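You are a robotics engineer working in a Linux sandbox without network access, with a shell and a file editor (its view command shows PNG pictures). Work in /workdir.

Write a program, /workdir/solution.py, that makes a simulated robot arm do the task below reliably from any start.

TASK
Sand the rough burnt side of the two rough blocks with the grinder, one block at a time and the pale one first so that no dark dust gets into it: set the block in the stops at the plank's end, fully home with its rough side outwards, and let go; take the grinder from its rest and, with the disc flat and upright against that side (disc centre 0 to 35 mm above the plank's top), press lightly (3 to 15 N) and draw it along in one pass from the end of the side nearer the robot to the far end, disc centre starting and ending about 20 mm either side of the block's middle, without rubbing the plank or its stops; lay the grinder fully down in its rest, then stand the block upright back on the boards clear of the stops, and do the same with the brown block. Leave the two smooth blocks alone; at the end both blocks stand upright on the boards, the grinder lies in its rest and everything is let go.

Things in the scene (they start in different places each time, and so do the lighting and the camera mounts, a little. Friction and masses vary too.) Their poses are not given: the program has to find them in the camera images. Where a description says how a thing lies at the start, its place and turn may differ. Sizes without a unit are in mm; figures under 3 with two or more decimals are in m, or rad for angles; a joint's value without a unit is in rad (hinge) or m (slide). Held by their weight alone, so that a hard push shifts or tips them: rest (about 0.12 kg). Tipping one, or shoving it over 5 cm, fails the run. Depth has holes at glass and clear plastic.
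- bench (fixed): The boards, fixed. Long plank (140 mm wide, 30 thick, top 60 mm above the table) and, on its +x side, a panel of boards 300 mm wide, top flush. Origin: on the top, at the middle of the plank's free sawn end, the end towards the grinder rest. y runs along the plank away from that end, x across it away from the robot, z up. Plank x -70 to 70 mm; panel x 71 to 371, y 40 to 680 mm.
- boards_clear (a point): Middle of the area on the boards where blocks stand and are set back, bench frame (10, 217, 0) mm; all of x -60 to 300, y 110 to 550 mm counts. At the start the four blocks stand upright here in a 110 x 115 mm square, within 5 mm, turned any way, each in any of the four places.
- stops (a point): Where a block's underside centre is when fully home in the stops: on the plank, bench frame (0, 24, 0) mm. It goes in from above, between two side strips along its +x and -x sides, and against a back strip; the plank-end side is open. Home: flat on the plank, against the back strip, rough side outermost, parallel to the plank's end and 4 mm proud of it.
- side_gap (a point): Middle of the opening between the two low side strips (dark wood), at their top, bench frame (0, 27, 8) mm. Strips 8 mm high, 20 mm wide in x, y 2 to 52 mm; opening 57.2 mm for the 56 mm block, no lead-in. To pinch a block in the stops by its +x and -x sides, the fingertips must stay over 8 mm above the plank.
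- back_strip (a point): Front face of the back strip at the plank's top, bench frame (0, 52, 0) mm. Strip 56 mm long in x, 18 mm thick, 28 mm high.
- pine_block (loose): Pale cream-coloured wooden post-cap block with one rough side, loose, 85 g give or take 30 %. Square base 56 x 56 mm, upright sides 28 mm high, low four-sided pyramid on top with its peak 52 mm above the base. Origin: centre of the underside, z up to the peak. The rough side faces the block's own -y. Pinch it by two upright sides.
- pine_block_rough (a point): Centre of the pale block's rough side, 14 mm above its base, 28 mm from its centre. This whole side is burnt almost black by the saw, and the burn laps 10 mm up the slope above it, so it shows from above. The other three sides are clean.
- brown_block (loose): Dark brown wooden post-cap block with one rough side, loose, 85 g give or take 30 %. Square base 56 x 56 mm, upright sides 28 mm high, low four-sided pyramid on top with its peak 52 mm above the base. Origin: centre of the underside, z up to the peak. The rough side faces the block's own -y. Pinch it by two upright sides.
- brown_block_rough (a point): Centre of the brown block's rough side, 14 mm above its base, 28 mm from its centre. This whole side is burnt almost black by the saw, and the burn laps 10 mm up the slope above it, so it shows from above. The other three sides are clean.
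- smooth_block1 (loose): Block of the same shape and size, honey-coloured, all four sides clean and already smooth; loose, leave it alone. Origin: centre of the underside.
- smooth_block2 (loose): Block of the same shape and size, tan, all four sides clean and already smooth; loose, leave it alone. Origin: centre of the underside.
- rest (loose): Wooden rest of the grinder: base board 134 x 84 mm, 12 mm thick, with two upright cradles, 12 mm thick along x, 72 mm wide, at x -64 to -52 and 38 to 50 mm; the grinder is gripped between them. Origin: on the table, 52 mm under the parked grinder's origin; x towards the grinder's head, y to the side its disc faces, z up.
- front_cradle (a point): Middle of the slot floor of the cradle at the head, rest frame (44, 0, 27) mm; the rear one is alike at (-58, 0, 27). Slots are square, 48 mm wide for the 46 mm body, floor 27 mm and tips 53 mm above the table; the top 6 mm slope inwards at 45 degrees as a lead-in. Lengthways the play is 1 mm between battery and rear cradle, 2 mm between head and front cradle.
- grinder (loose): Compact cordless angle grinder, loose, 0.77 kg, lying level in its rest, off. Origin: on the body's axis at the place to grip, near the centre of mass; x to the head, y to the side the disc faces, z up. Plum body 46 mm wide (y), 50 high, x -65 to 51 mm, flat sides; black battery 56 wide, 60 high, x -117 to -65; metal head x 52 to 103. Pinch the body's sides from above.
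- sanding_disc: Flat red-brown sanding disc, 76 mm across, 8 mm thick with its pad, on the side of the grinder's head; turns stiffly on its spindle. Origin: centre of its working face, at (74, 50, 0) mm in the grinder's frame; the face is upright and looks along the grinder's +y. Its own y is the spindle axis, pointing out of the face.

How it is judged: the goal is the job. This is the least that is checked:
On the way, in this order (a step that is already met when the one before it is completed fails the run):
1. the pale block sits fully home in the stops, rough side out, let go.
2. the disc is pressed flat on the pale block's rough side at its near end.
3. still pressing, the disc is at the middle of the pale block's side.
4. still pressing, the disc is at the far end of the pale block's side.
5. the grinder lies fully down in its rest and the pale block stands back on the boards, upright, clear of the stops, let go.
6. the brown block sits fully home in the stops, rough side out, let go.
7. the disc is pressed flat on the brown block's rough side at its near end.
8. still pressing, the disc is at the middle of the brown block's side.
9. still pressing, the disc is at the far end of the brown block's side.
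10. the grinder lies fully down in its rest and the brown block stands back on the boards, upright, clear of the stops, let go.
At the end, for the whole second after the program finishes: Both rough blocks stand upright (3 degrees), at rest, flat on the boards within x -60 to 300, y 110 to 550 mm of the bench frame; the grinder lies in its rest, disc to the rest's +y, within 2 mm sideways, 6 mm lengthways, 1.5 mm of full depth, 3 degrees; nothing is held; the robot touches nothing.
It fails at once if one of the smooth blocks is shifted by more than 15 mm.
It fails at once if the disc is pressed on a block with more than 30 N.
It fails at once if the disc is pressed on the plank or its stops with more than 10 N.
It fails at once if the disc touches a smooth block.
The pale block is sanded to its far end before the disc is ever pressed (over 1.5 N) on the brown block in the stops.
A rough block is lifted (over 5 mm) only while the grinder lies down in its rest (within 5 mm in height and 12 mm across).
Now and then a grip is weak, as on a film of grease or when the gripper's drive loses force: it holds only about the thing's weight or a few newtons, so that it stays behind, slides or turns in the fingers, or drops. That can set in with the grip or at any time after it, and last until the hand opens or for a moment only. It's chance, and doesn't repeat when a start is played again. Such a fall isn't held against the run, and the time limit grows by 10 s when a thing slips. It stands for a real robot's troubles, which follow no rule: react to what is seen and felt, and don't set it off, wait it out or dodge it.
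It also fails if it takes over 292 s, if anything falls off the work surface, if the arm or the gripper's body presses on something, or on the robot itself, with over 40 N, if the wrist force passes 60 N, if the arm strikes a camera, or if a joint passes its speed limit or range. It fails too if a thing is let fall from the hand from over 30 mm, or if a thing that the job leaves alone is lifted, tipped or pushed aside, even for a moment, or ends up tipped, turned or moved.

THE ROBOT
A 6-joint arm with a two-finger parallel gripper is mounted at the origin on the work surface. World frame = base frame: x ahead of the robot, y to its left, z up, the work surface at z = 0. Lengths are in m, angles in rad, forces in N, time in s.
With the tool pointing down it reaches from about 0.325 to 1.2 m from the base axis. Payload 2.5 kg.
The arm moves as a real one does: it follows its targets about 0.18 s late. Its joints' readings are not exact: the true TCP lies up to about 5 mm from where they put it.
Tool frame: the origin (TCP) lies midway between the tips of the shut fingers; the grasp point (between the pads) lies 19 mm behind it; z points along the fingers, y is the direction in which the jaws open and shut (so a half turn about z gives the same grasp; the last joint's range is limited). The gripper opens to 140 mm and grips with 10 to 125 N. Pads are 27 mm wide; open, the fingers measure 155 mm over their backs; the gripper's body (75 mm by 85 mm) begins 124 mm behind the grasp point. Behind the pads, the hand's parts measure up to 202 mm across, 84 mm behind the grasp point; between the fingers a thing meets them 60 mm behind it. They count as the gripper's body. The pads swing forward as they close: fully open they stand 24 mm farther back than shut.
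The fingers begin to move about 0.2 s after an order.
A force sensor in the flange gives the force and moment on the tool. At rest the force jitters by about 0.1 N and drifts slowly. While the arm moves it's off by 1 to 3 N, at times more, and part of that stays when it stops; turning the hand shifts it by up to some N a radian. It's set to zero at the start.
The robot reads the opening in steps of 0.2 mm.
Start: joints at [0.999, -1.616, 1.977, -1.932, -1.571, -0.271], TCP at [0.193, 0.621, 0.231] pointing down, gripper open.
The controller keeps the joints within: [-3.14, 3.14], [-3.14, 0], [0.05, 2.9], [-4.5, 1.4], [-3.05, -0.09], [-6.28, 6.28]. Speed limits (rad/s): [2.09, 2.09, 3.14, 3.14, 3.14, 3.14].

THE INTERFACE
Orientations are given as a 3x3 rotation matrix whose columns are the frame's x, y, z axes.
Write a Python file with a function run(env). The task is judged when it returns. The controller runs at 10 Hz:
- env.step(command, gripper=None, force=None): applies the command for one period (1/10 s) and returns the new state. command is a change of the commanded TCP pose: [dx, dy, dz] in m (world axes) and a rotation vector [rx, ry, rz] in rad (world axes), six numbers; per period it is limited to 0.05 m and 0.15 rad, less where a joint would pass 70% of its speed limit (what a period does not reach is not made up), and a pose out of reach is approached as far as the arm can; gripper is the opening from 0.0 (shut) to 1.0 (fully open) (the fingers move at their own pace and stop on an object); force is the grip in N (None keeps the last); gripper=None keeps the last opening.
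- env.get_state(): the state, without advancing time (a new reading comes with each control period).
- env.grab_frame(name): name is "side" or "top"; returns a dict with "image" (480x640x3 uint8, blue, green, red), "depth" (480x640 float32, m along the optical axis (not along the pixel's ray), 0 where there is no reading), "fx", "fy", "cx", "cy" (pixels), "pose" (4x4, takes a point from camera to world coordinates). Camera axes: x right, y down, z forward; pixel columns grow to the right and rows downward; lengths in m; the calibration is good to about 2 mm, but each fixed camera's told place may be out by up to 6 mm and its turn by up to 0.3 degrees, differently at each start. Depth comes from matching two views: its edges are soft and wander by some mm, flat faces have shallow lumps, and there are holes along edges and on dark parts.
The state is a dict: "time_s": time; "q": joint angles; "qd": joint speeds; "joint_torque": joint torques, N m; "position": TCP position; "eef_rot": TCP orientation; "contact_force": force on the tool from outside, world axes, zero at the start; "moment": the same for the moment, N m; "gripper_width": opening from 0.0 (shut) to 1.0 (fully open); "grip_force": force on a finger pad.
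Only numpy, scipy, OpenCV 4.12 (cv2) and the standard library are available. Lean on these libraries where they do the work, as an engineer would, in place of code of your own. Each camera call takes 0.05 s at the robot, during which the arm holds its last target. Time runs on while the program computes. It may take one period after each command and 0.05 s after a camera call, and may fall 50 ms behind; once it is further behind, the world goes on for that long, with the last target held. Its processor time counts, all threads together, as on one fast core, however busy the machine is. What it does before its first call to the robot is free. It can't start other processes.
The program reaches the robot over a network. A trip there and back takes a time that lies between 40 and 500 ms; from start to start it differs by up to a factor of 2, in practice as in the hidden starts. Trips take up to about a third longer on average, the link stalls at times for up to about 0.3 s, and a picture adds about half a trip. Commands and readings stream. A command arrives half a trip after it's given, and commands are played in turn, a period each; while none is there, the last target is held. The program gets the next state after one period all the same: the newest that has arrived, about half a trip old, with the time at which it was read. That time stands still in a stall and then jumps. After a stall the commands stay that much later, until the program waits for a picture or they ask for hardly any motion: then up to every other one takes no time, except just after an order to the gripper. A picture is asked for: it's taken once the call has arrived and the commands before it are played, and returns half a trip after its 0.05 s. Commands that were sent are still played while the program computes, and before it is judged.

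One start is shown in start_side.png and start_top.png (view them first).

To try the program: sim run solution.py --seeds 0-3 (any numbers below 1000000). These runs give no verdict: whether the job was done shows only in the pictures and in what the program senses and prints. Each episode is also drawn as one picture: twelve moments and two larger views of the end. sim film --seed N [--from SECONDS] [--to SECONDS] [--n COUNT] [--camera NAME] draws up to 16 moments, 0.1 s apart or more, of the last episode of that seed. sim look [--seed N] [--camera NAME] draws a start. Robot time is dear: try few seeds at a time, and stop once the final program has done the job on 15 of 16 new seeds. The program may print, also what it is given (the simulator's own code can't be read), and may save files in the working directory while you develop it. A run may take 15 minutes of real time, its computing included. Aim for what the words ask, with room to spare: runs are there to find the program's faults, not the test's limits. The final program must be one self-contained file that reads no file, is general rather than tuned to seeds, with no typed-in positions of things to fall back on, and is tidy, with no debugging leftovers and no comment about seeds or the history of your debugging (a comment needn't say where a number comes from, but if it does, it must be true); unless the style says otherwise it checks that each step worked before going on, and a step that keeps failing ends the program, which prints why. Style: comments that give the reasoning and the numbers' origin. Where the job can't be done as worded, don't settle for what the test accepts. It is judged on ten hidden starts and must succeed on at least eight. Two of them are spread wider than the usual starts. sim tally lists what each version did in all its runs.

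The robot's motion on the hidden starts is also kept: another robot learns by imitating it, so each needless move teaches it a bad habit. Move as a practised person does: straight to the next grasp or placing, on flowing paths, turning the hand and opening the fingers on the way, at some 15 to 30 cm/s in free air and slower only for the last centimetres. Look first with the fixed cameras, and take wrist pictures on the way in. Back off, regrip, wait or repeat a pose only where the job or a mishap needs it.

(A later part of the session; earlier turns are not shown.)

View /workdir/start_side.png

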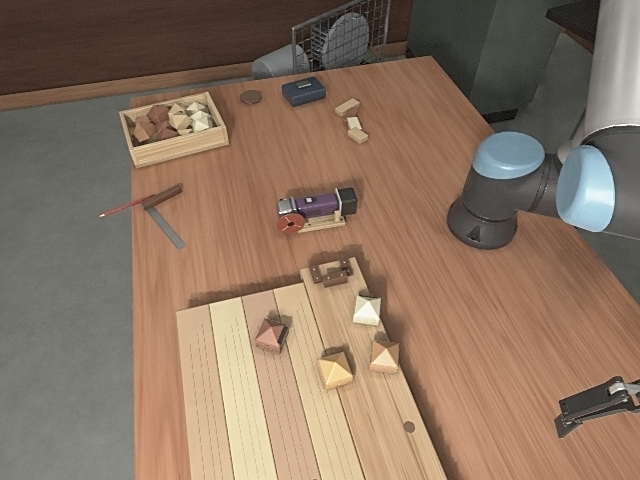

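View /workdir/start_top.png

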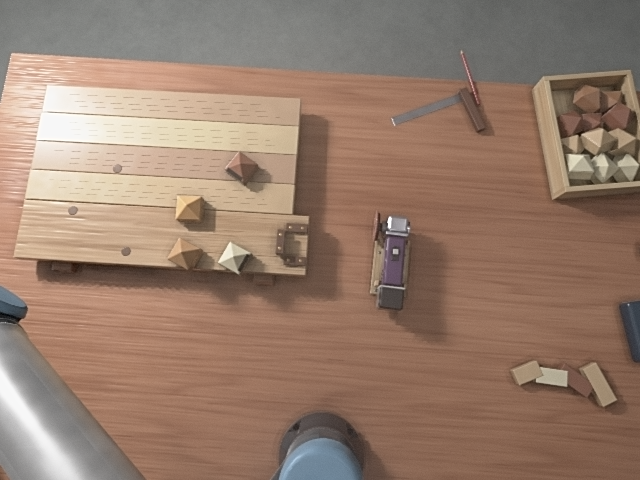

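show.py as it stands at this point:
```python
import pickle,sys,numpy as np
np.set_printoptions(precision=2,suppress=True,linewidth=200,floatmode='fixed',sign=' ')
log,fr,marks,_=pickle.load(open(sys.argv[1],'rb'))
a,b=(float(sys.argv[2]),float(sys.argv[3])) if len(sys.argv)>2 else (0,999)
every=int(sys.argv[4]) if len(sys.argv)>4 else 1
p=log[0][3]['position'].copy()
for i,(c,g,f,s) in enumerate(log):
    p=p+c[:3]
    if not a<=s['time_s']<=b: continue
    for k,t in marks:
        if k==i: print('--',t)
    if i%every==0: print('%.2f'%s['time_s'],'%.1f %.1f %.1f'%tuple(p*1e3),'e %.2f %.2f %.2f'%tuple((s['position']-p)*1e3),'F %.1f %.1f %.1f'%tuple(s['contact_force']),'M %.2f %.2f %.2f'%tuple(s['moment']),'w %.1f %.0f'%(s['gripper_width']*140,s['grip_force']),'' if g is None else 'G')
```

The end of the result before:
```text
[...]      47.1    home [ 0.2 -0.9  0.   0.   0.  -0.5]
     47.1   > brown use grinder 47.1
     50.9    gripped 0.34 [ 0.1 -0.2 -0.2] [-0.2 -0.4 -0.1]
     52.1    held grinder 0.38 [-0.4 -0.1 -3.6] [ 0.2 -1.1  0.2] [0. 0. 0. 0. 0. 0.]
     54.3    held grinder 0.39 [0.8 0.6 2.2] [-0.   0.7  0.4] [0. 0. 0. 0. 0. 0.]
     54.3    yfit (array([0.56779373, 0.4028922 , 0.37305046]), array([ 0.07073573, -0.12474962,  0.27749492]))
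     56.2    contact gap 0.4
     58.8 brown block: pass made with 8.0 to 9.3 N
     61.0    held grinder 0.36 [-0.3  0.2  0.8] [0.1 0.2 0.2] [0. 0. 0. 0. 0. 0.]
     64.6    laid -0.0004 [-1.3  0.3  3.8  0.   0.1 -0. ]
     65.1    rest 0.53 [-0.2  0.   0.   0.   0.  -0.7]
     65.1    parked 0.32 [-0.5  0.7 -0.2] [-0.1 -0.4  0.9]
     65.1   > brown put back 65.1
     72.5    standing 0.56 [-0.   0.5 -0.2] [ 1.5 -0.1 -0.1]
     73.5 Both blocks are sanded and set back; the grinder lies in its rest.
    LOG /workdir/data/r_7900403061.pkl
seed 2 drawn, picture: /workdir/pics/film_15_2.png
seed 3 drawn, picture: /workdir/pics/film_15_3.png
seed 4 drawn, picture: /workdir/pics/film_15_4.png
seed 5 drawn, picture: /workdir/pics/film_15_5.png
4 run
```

```bash
cd /workdir; cat > pk.py <<'E'
import pickle,sys,numpy as np
for p in sys.argv[1:]:
    log,fr,marks,_=pickle.load(open(p,'rb'))
    F=np.array([l[3]['contact_force'] for l in log]); t=np.array([l[3]['time_s'] for l in log]); n=np.linalg.norm(F,axis=1)
    out=[];last=-9
    for i in np.argsort(-n)[:40]:
        if all(abs(t[i]-o[0])>1.5 for o in out) and n[i]>15: out.append((t[i],n[i],F[i]))
    g=np.array([l[3]['grip_force'] for l in log]); w=np.array([l[3]['gripper_width']*140 for l in log])
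    weak=[(round(float(t[i]),1),int(g[i]),round(float(w[i]),1)) for i in range(1,len(t)) if 0<g[i]<30 and g[i-1]>=30]
    print(p[-14:],*['%.1fs %.0fN %s;'%(a,b,c.round(0)) for a,b,c in out[:4]],'weak',weak,'q6',np.ptp([l[3]['q'][5] for l in log]).round(1))
E
python3 pk.py data/r_790*.pkl; python3 show.py data/r_7900419548.pkl 3 6 |cut -c1-110;  python3 show.py data/r_7900419548.pkl 25 35.3 |cut -c1-110
```

View /workdir/pics/film_15_2.png

```text
7900403061.pkl 10.8s 24N [-10.  -8.  21.]; 72.2s 22N [-5. -1. 21.]; 36.1s 19N [-5.  0. 18.]; 46.8s 18N [ -1. -16.   7.]; weak [] q6 4.8
7900419548.pkl 12.2s 32N [-18.  -6.  26.]; 34.9s 21N [-6. -0. 20.]; weak [] q6 4.7
7903275005.pkl 40.7s 45N [-6.  9. 44.]; 19.1s 33N [-14.  -9.  28.]; 53.4s 24N [-7. -3. 23.]; 10.7s 22N [-5.  0. 21.]; weak [] q6 3.4
7903515147.pkl 70.0s 49N [-15.   1.  47.]; 33.4s 48N [-16.   2.  45.]; 4.0s 46N [-14.  -8.  44.]; 40.6s 44N [-16.  -5.  41.]; weak [(70.6, 7, 55.6)] q6 3.9
3.08 581.2 206.2 168.8 e -51.73 56.37 8.49 F 0.2 0.8 -0.4 M -0.01 -0.00 0.01 w 82.0 0 
3.17 599.8 186.4 165.8 e -52.47 57.13 8.64 F 0.4 0.2 0.3 M 0.01 0.01 0.01 w 82.0 0 
3.27 618.2 166.7 162.9 e -52.71 57.34 8.66 F 0.0 1.1 -1.2 M -0.00 0.01 0.01 w 82.0 0 
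3.37 633.2 150.7 158.9 e -50.81 55.36 10.01 F -0.1 0.7 0.3 M -0.01 -0.00 0.02 w 82.0 0 
3.48 643.3 139.9 150.8 e -41.09 44.97 14.88 F -0.6 0.9 0.1 M -0.05 -0.06 0.01 w 82.0 0 
3.57 648.1 134.8 138.3 e -30.36 33.43 24.24 F 0.5 1.6 0.7 M -0.10 -0.10 0.03 w 82.0 0 
3.67 648.5 134.4 120.8 e -15.86 17.76 35.72 F 0.5 -0.9 1.0 M -0.13 -0.11 0.02 w 82.0 0 
3.77 648.5 134.4 101.9 e -7.36 8.53 46.33 F 0.0 1.1 1.3 M -0.14 -0.13 0.02 w 82.0 0 
3.88 648.5 134.4 89.6 e -2.17 2.93 44.30 F 0.4 0.8 1.7 M -0.08 -0.07 0.01 w 82.0 0 
3.98 648.5 134.4 83.7 e -0.52 0.96 33.84 F 0.7 1.5 -0.2 M -0.04 -0.03 0.02 w 82.0 0 
4.08 648.5 134.4 79.3 e -0.16 0.30 23.07 F 1.7 0.8 -0.4 M -0.01 -0.03 0.01 w 82.0 0 
4.17 648.5 134.4 74.9 e -0.14 0.10 16.71 F -1.2 1.0 0.1 M -0.00 -0.03 0.01 w 82.0 0 
4.28 648.5 134.4 72.0 e -0.11 0.00 12.51 F 1.0 1.0 0.6 M -0.00 -0.01 0.01 w 82.0 0 
4.38 648.5 134.4 72.0 e -0.04 0.02 7.25 F 0.7 1.0 0.6 M 0.01 -0.01 0.01 w 82.0 0 
4.47 648.5 134.4 72.0 e -0.03 0.01 3.30 F 0.6 1.8 0.6 M -0.00 -0.01 0.02 w 82.0 0 G
4.58 648.5 134.4 72.0 e -0.08 -0.01 1.15 F 0.6 1.9 1.2 M -0.01 -0.02 0.03 w 82.0 0 
4.67 648.5 134.4 72.0 e -0.02 0.00 0.40 F 0.5 1.2 1.1 M 0.01 -0.02 0.02 w 82.0 0 
4.78 648.5 134.4 72.0 e -0.02 -0.01 0.14 F 0.8 1.2 0.7 M -0.01 0.09 0.03 w 63.9 0 
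4.88 648.5 134.4 72.0 e 0.47 -0.03 0.49 F 1.2 1.1 5.9 M -0.03 -0.12 0.02 w 53.8 41 
4.97 648.5 134.4 75.3 e 0.48 -0.03 -2.80 F 0.4 1.4 6.1 M 0.01 0.13 0.01 w 53.8 41 
5.08 648.5 134.4 85.1 e 0.43 -0.01 -12.52 F 1.4 1.4 1.8 M 0.00 -0.21 0.02 w 53.8 41 
5.17 648.5 134.4 100.8 e -0.11 -0.01 -27.31 F 0.5 0.8 -1.4 M -0.01 0.01 0.01 w 53.8 41 
5.28 646.0 131.9 113.0 e 2.16 2.57 -34.02 F 0.4 1.1 -1.9 M -0.01 -0.00 0.02 w 53.8 41 
5.38 638.1 123.5 120.0 e 10.12 10.78 -30.56 F -0.3 2.2 -1.8 M 0.03 -0.04 0.02 w 53.8 41 
5.47 630.5 115.5 121.8 e 16.81 17.51 -20.04 F 1.1 1.3 -0.9 M 0.10 -0.10 0.00 w 53.8 41 
5.58 624.2 108.9 122.0 e 19.02 19.61 -10.06 F -0.1 2.8 0.0 M 0.05 -0.06 0.01 w 53.8 41 
5.67 618.7 103.1 122.0 e 18.71 19.28 -4.44 F 0.9 1.2 -1.1 M -0.01 -0.01 0.01 w 53.8 41 
5.78 613.7 97.8 122.0 e 16.51 17.09 -1.42 F 0.5 1.2 0.6 M -0.03 0.01 0.02 w 53.8 41 
5.88 608.9 92.8 122.0 e 15.11 15.71 -0.45 F 0.3 0.8 -0.3 M -0.02 0.00 0.03 w 53.8 41 
5.97 604.3 88.0 122.0 e 14.09 14.71 -0.17 F -0.7 2.7 -1.0 M -0.03 0.00 0.03 w 53.8 41 
25.21 537.5 -176.9 75.6 e -0.58 0.44 -0.62 F -0.9 2.5 -8.0 M -0.03 0.04 0.03 w 43.4 100 
--    held grinder 0.43 [-1.4 -0.1 -1.4] [-0.1  1.3 -0.4] [0. 0. 0. 0. 0. 0.]
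25.31 537.5 -177.0 73.7 e -0.56 0.45 1.27 F -0.7 2.6 -8.3 M -0.02 0.04 0.02 w 43.4 100 
25.41 537.5 -177.0 69.0 e -0.55 0.50 5.85 F -1.1 2.8 -7.9 M -0.02 0.05 0.02 w 43.4 100 
25.50 537.5 -177.0 67.1 e -0.50 0.48 6.90 F -1.6 2.5 -6.9 M -0.02 0.04 0.02 w 43.4 100 
25.61 537.5 -177.0 67.1 e -0.47 0.41 4.11 F -1.2 2.4 -7.4 M -0.01 0.04 0.03 w 43.4 100 
25.71 537.5 -177.0 67.1 e -0.60 0.46 1.47 F -1.0 2.1 -7.8 M -0.01 0.05 0.02 w 43.4 100 
25.81 537.5 -177.0 66.2 e -0.64 0.46 0.99 F -0.8 2.6 -7.7 M -0.01 0.05 0.02 w 43.4 100 
25.91 537.5 -177.0 65.2 e -0.59 0.44 1.49 F -0.5 2.2 -7.6 M -0.02 0.05 0.02 w 43.4 100 
26.01 537.5 -177.0 64.3 e -0.56 0.42 1.81 F -0.4 2.6 -7.1 M -0.00 0.05 0.01 w 43.4 100 
26.10 537.5 -177.0 63.7 e -0.56 0.40 1.64 F -0.4 2.1 -7.2 M -0.02 0.05 0.01 w 43.4 100 
26.21 537.5 -177.0 63.0 e -0.60 0.41 1.43 F -0.6 2.0 -7.1 M -0.01 0.05 0.02 w 43.4 100 
26.31 537.5 -177.0 62.0 e -0.59 0.41 1.62 F -1.2 1.7 -8.0 M -0.02 0.04 0.03 w 43.4 100 
26.41 537.5 -177.0 61.3 e -0.59 0.44 1.66 F -1.2 2.0 -7.6 M -0.02 0.04 0.03 w 43.4 100 
26.51 537.5 -177.0 60.6 e -0.57 0.43 1.56 F -1.1 2.0 -8.0 M -0.02 0.05 0.03 w 43.4 100 
26.60 537.5 -177.0 59.7 e -0.58 0.42 1.64 F -1.4 1.5 -7.8 M 0.03 0.02 0.06 w 43.4 100 
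26.71 537.5 -177.0 59.0 e -0.52 0.40 1.60 F -1.3 1.6 -7.2 M 0.12 -0.04 0.04 w 43.4 100 
26.81 537.5 -177.0 58.2 e -0.50 0.41 1.62 F -1.5 1.5 -6.9 M 0.06 -0.13 0.04 w 43.4 100 
26.91 537.5 -177.0 57.5 e -0.49 0.35 1.62 F -1.0 1.4 -7.0 M -0.05 -0.14 -0.00 w 43.4 100 
27.01 537.5 -177.0 56.7 e -0.51 0.38 1.59 F -1.1 1.9 -7.4 M -0.05 -0.12 0.06 w 43.4 100 
27.11 537.5 -177.0 56.6 e -0.50 0.36 0.90 F -1.0 1.7 -7.5 M -0.05 -0.14 0.03 w 43.4 100 
27.21 537.5 -177.0 54.1 e -0.50 0.38 2.65 F -0.5 1.8 -7.7 M -0.05 -0.12 0.02 w 43.4 100 
27.31 537.5 -177.0 49.1 e -0.51 0.36 7.08 F -1.1 2.1 -7.0 M -0.03 -0.05 -0.01 w 43.4 100 
27.41 537.5 -177.0 44.1 e -0.47 0.34 10.70 F -1.5 1.8 -6.6 M -0.01 0.02 0.05 w 43.4 100 
27.50 537.5 -177.0 39.1 e -0.47 0.36 12.81 F -0.7 2.2 -7.0 M -0.00 0.04 0.01 w 43.4 100 
27.61 537.5 -177.0 36.6 e -0.50 0.37 10.59 F -1.5 1.6 -7.6 M -0.01 0.03 0.04 w 43.4 100 
27.71 537.5 -177.0 36.6 e -0.56 0.41 5.89 F -0.4 2.9 -7.4 M -0.02 0.01 0.03 w 43.4 100 
27.80 537.5 -177.0 36.6 e -0.59 0.44 2.50 F -0.1 2.3 -8.0 M -0.05 -0.08 -0.00 w 43.4 100 
27.91 537.5 -177.0 36.6 e -0.61 0.45 0.42 F -0.9 2.2 -7.1 M -0.04 -0.04 0.05 w 43.4 100 
28.01 537.5 -177.0 36.2 e -0.53 0.39 0.31 F -1.5 2.9 -3.7 M 0.14 0.14 0.05 w 43.4 100 
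--    laid 0.0025 [-0.5  0.4  4.3  0.2  0.1  0. ]
28.11 537.5 -177.0 36.2 e -0.34 0.27 0.23 F -1.9 3.1 -2.3 M 0.17 0.18 0.06 w 43.4 100 G
28.21 537.5 -177.0 36.2 e -0.22 0.17 0.09 F -2.4 3.2 0.2 M 0.25 0.26 0.07 w 43.4 100 
28.60 537.5 -177.0 36.2 e 0.00 0.00 0.02 F -0.8 2.5 0.3 M -0.02 -0.02 0.02 w 82.0 0 
--    rest 0.60 [-1.7  0.3  0.  -0.  -0.  -1.8]
--    parked 0.37 [ 0.2 -1.7  1.2] [-0.7  0.8  0.9]
--   > pale put back 28.6
28.70 537.5 -177.0 39.5 e -0.01 0.00 -3.39 F -0.9 2.2 0.4 M -0.01 -0.01 0.02 w 82.0 0 G
28.80 537.5 -177.0 49.7 e -0.04 0.05 -13.35 F -0.5 2.2 0.2 M -0.00 -0.01 0.02 w 82.0 0 
28.89 537.5 -177.0 66.5 e -0.10 0.08 -28.64 F -0.6 2.9 -1.2 M -0.01 -0.01 0.02 w 82.0 0 
28.99 537.5 -177.0 89.7 e -0.17 0.10 -46.23 F -0.5 2.7 -0.7 M -0.01 -0.01 0.03 w 82.0 0 
29.10 537.5 -177.0 110.1 e -0.11 0.04 -54.05 F -0.1 1.3 -1.5 M -0.01 -0.00 0.01 w 82.0 0 
29.20 537.3 -174.3 124.4 e 0.38 -2.90 -50.69 F -1.5 1.5 -0.1 M -0.02 -0.02 0.02 w 82.0 0 
29.30 536.3 -163.5 133.6 e 1.69 -13.66 -40.16 F -0.5 1.3 -0.9 M -0.06 -0.02 0.02 w 82.0 0 
29.40 534.5 -144.9 137.7 e 3.40 -30.68 -26.84 F -0.8 1.2 0.7 M -0.15 -0.03 0.04 w 82.0 0 
29.50 532.8 -125.8 138.0 e 4.59 -43.44 -14.05 F 0.2 0.9 1.2 M -0.18 -0.03 0.04 w 82.0 0 
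29.60 531.3 -110.2 138.0 e 4.87 -46.28 -5.87 F -0.4 0.5 0.6 M -0.11 -0.03 0.04 w 82.0 0 
29.70 530.0 -96.2 138.0 e 4.59 -43.78 -2.06 F -0.7 2.6 0.5 M -0.00 -0.01 0.02 w 82.0 0 
29.80 528.8 -82.8 138.0 e 4.19 -40.54 -0.64 F -0.8 1.1 0.1 M 0.04 -0.01 0.03 w 82.0 0 
29.90 527.5 -69.6 138.0 e 3.90 -38.49 -0.21 F -1.7 1.1 -0.7 M 0.02 -0.01 0.03 w 82.0 0 
30.00 526.3 -56.0 138.0 e 3.80 -37.88 -0.03 F -0.4 0.1 -0.1 M 0.01 -0.01 0.01 w 82.0 0 
30.10 524.9 -41.5 138.0 e 3.85 -38.78 0.00 F 0.0 0.0 -1.1 M -0.00 -0.00 0.01 w 82.0 0 
30.19 523.4 -24.8 138.0 e 4.24 -42.98 0.03 F -0.3 0.5 -0.4 M -0.01 -0.01 0.01 w 82.0 0 
30.30 521.4 -4.3 136.6 e 4.77 -48.33 1.39 F 0.5 0.6 -0.6 M -0.02 -0.01 0.01 w 82.0 0 
30.40 520.0 11.3 130.3 e 4.88 -48.43 7.69 F 0.6 -0.4 -0.3 M -0.06 -0.01 0.00 w 82.0 0 
30.50 519.3 18.6 118.9 e 4.00 -37.95 18.18 F -0.1 0.3 0.1 M 0.04 0.00 -0.00 w 82.0 0 
30.60 519.2 19.2 102.5 e 2.60 -21.76 31.00 F 0.5 1.0 0.1 M 0.15 0.00 -0.01 w 82.0 0 
30.69 519.2 19.1 90.0 e 1.53 -10.47 36.52 F -0.9 1.3 0.9 M 0.18 0.02 -0.00 w 82.0 0 
30.80 519.2 19.1 83.9 e 0.82 -3.66 29.69 F 0.4 0.0 0.3 M 0.11 0.01 0.00 w 82.0 0 
30.90 519.2 19.1 79.5 e 0.36 -1.23 21.22 F 0.1 -0.3 0.3 M 0.05 -0.02 0.00 w 82.0 0 
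30.99 519.2 19.0 75.0 e 0.11 -0.41 16.53 F 0.1 -0.6 -0.1 M 0.03 -0.00 -0.01 w 82.0 0 
31.09 519.2 19.0 72.1 e -0.00 -0.11 12.54 F -0.1 -0.1 0.3 M 0.02 -0.01 0.00 w 82.0 0 
31.20 519.2 19.0 72.1 e 0.04 -0.03 6.98 F 0.8 -0.3 -0.1 M 0.01 -0.01 0.00 w 82.0 0 
31.30 519.2 19.0 72.1 e -0.03 0.01 3.07 F 0.7 -0.1 0.1 M 0.01 -0.01 0.00 w 82.0 0 G
31.40 519.2 19.0 72.1 e -0.10 0.03 1.06 F 0.6 0.6 -0.2 M 0.02 -0.01 0.01 w 82.0 0 
31.50 519.2 19.0 72.1 e -0.05 0.00 0.36 F 0.6 0.3 0.1 M 0.02 -0.01 0.00 w 82.0 0 
31.60 519.2 19.0 72.1 e 0.01 -0.02 0.13 F 0.7 0.4 -0.3 M 0.02 -0.01 0.01 w 61.7 0 
31.69 519.2 19.0 72.1 e 0.26 -0.09 0.40 F -4.1 1.3 10.8 M 0.37 1.72 0.10 w 53.8 42 
31.80 519.2 19.0 75.2 e 0.28 -0.09 -2.69 F -4.3 1.4 11.4 M 0.37 1.83 0.10 w 53.8 42 
31.90 519.2 19.0 84.5 e 0.24 -0.09 -11.88 F -0.1 0.3 1.3 M 0.02 0.20 0.04 w 53.8 41 
32.00 519.2 19.0 99.6 e -0.15 0.03 -25.68 F -0.3 -0.5 -2.1 M -0.19 0.01 0.01 w 53.8 41 
32.10 520.6 21.5 112.1 e -1.60 -2.42 -32.69 F -0.2 -1.1 -2.8 M -0.23 0.03 0.02 w 53.8 41 
32.20 525.8 30.9 119.7 e -6.64 -11.80 -29.89 F -0.6 -2.0 -2.3 M -0.94 0.11 0.06 w 53.8 41 
32.30 535.0 47.5 122.1 e -14.80 -27.53 -20.28 F 1.2 5.1 -1.2 M 1.13 -0.13 -0.01 w 53.8 41 
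32.40 547.1 69.4 122.1 e -23.61 -43.33 -10.30 F -1.2 -1.3 -0.9 M -0.14 0.09 -0.01 w 53.8 41 
32.48 559.8 92.5 122.1 e -31.87 -58.50 -5.37 F -1.0 -1.4 -0.1 M -0.14 0.08 -0.01 w 53.8 41 
32.60 571.2 113.0 121.9 e -31.72 -58.72 -1.09 F -0.2 -1.9 -1.0 M -0.07 0.06 -0.02 w 53.8 41 
32.70 579.2 127.4 117.7 e -28.59 -53.16 4.17 F -0.9 -0.3 -1.1 M 0.02 -0.01 -0.00 w 53.8 41 
32.79 583.0 134.4 108.7 e -22.28 -41.74 13.35 F 1.5 0.0 -0.4 M 0.09 -0.03 0.00 w 53.8 41 
32.90 583.5 135.3 96.3 e -12.20 -23.43 23.78 F -0.4 0.3 -1.2 M 0.18 -0.09 -0.01 w 53.8 41 
33.00 583.5 135.3 89.1 e -5.40 -10.88 25.55 F 0.9 0.9 0.1 M 0.19 -0.10 -0.00 w 53.8 41 
33.10 583.5 135.3 84.8 e -1.95 -4.20 20.80 F -0.6 1.0 -1.6 M 0.13 -0.06 0.00 w 53.8 41 
33.20 583.5 135.3 82.1 e -0.77 -1.47 14.49 F 0.4 -0.5 -1.5 M 0.07 -0.04 -0.01 w 53.8 41 
33.29 583.5 135.3 80.0 e -0.37 -0.54 10.42 F 0.3 0.4 -0.9 M 0.04 -0.03 0.01 w 53.8 41 
33.40 583.5 135.3 76.7 e -0.21 -0.16 8.69 F -0.1 0.1 -1.2 M 0.02 -0.00 0.00 w 53.8 41 
33.50 583.5 135.3 74.6 e -0.13 -0.05 7.65 F -0.3 0.3 -0.1 M 0.02 -0.01 0.01 w 53.8 41 
33.60 583.5 135.3 74.6 e -0.05 -0.01 4.77 F 0.0 0.4 0.3 M 0.01 -0.03 0.00 w 53.8 41 
33.70 583.5 135.3 74.6 e -0.08 0.02 2.19 F -0.2 -0.3 -0.1 M 0.02 -0.02 -0.01 w 53.8 41 
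33.80 583.5 135.3 74.6 e -0.11 -0.00 0.75 F 0.5 -0.0 0.1 M 0.02 -0.01 0.00 w 53.8 41 
33.90 583.5 135.3 74.1 e -0.08 0.01 0.76 F 0.1 -0.3 -0.1 M 0.02 -0.01 0.00 w 53.8 41 
34.00 583.5 135.3 73.5 e -0.05 -0.02 1.09 F 0.3 -0.4 -0.3 M 0.02 -0.01 -0.00 w 53.8 41 
34.10 583.5 135.3 73.0 e -0.03 -0.02 1.32 F 0.7 -0.1 -0.3 M 0.02 -0.01 -0.01 w 53.8 41 
34.20 583.5 135.3 72.8 e -0.05 0.01 1.14 F 0.5 -0.4 -0.6 M 0.02 -0.01 -0.00 w 53.8 41 
34.29 583.5 135.3 72.3 e -0.04 0.00 1.17 F 0.7 -0.3 -0.4 M 0.02 -0.01 -0.01 w 53.8 41 
34.40 583.5 135.3 71.9 e -0.07 0.01 1.13 F 0.6 -0.0 -0.6 M 0.02 0.00 -0.00 w 53.8 41 
34.47 583.5 135.3 71.4 e -0.06 -0.00 1.33 F 0.8 -0.2 -0.7 M 0.03 -0.00 -0.00 w 53.8 41 
34.60 583.5 135.3 71.2 e -0.05 -0.00 1.05 F 0.4 -0.1 -0.6 M 0.03 -0.00 -0.00 w 53.8 41 
34.70 583.5 135.3 70.6 e 0.20 -0.02 1.45 F -2.6 0.1 8.4 M 0.05 1.22 -0.02 w 53.8 42 
34.80 583.5 135.3 70.6 e 0.44 -0.02 1.40 F -4.0 -0.1 13.6 M 0.07 1.84 -0.04 w 53.8 42 G
34.90 583.5 135.3 70.6 e 0.69 -0.04 1.35 F -6.2 -0.2 19.9 M 0.09 2.65 -0.04 w 53.8 43 
35.25 583.5 135.3 70.6 e 0.02 -0.01 0.06 F 0.1 0.2 -0.3 M 0.01 -0.01 -0.00 w 82.0 0
```

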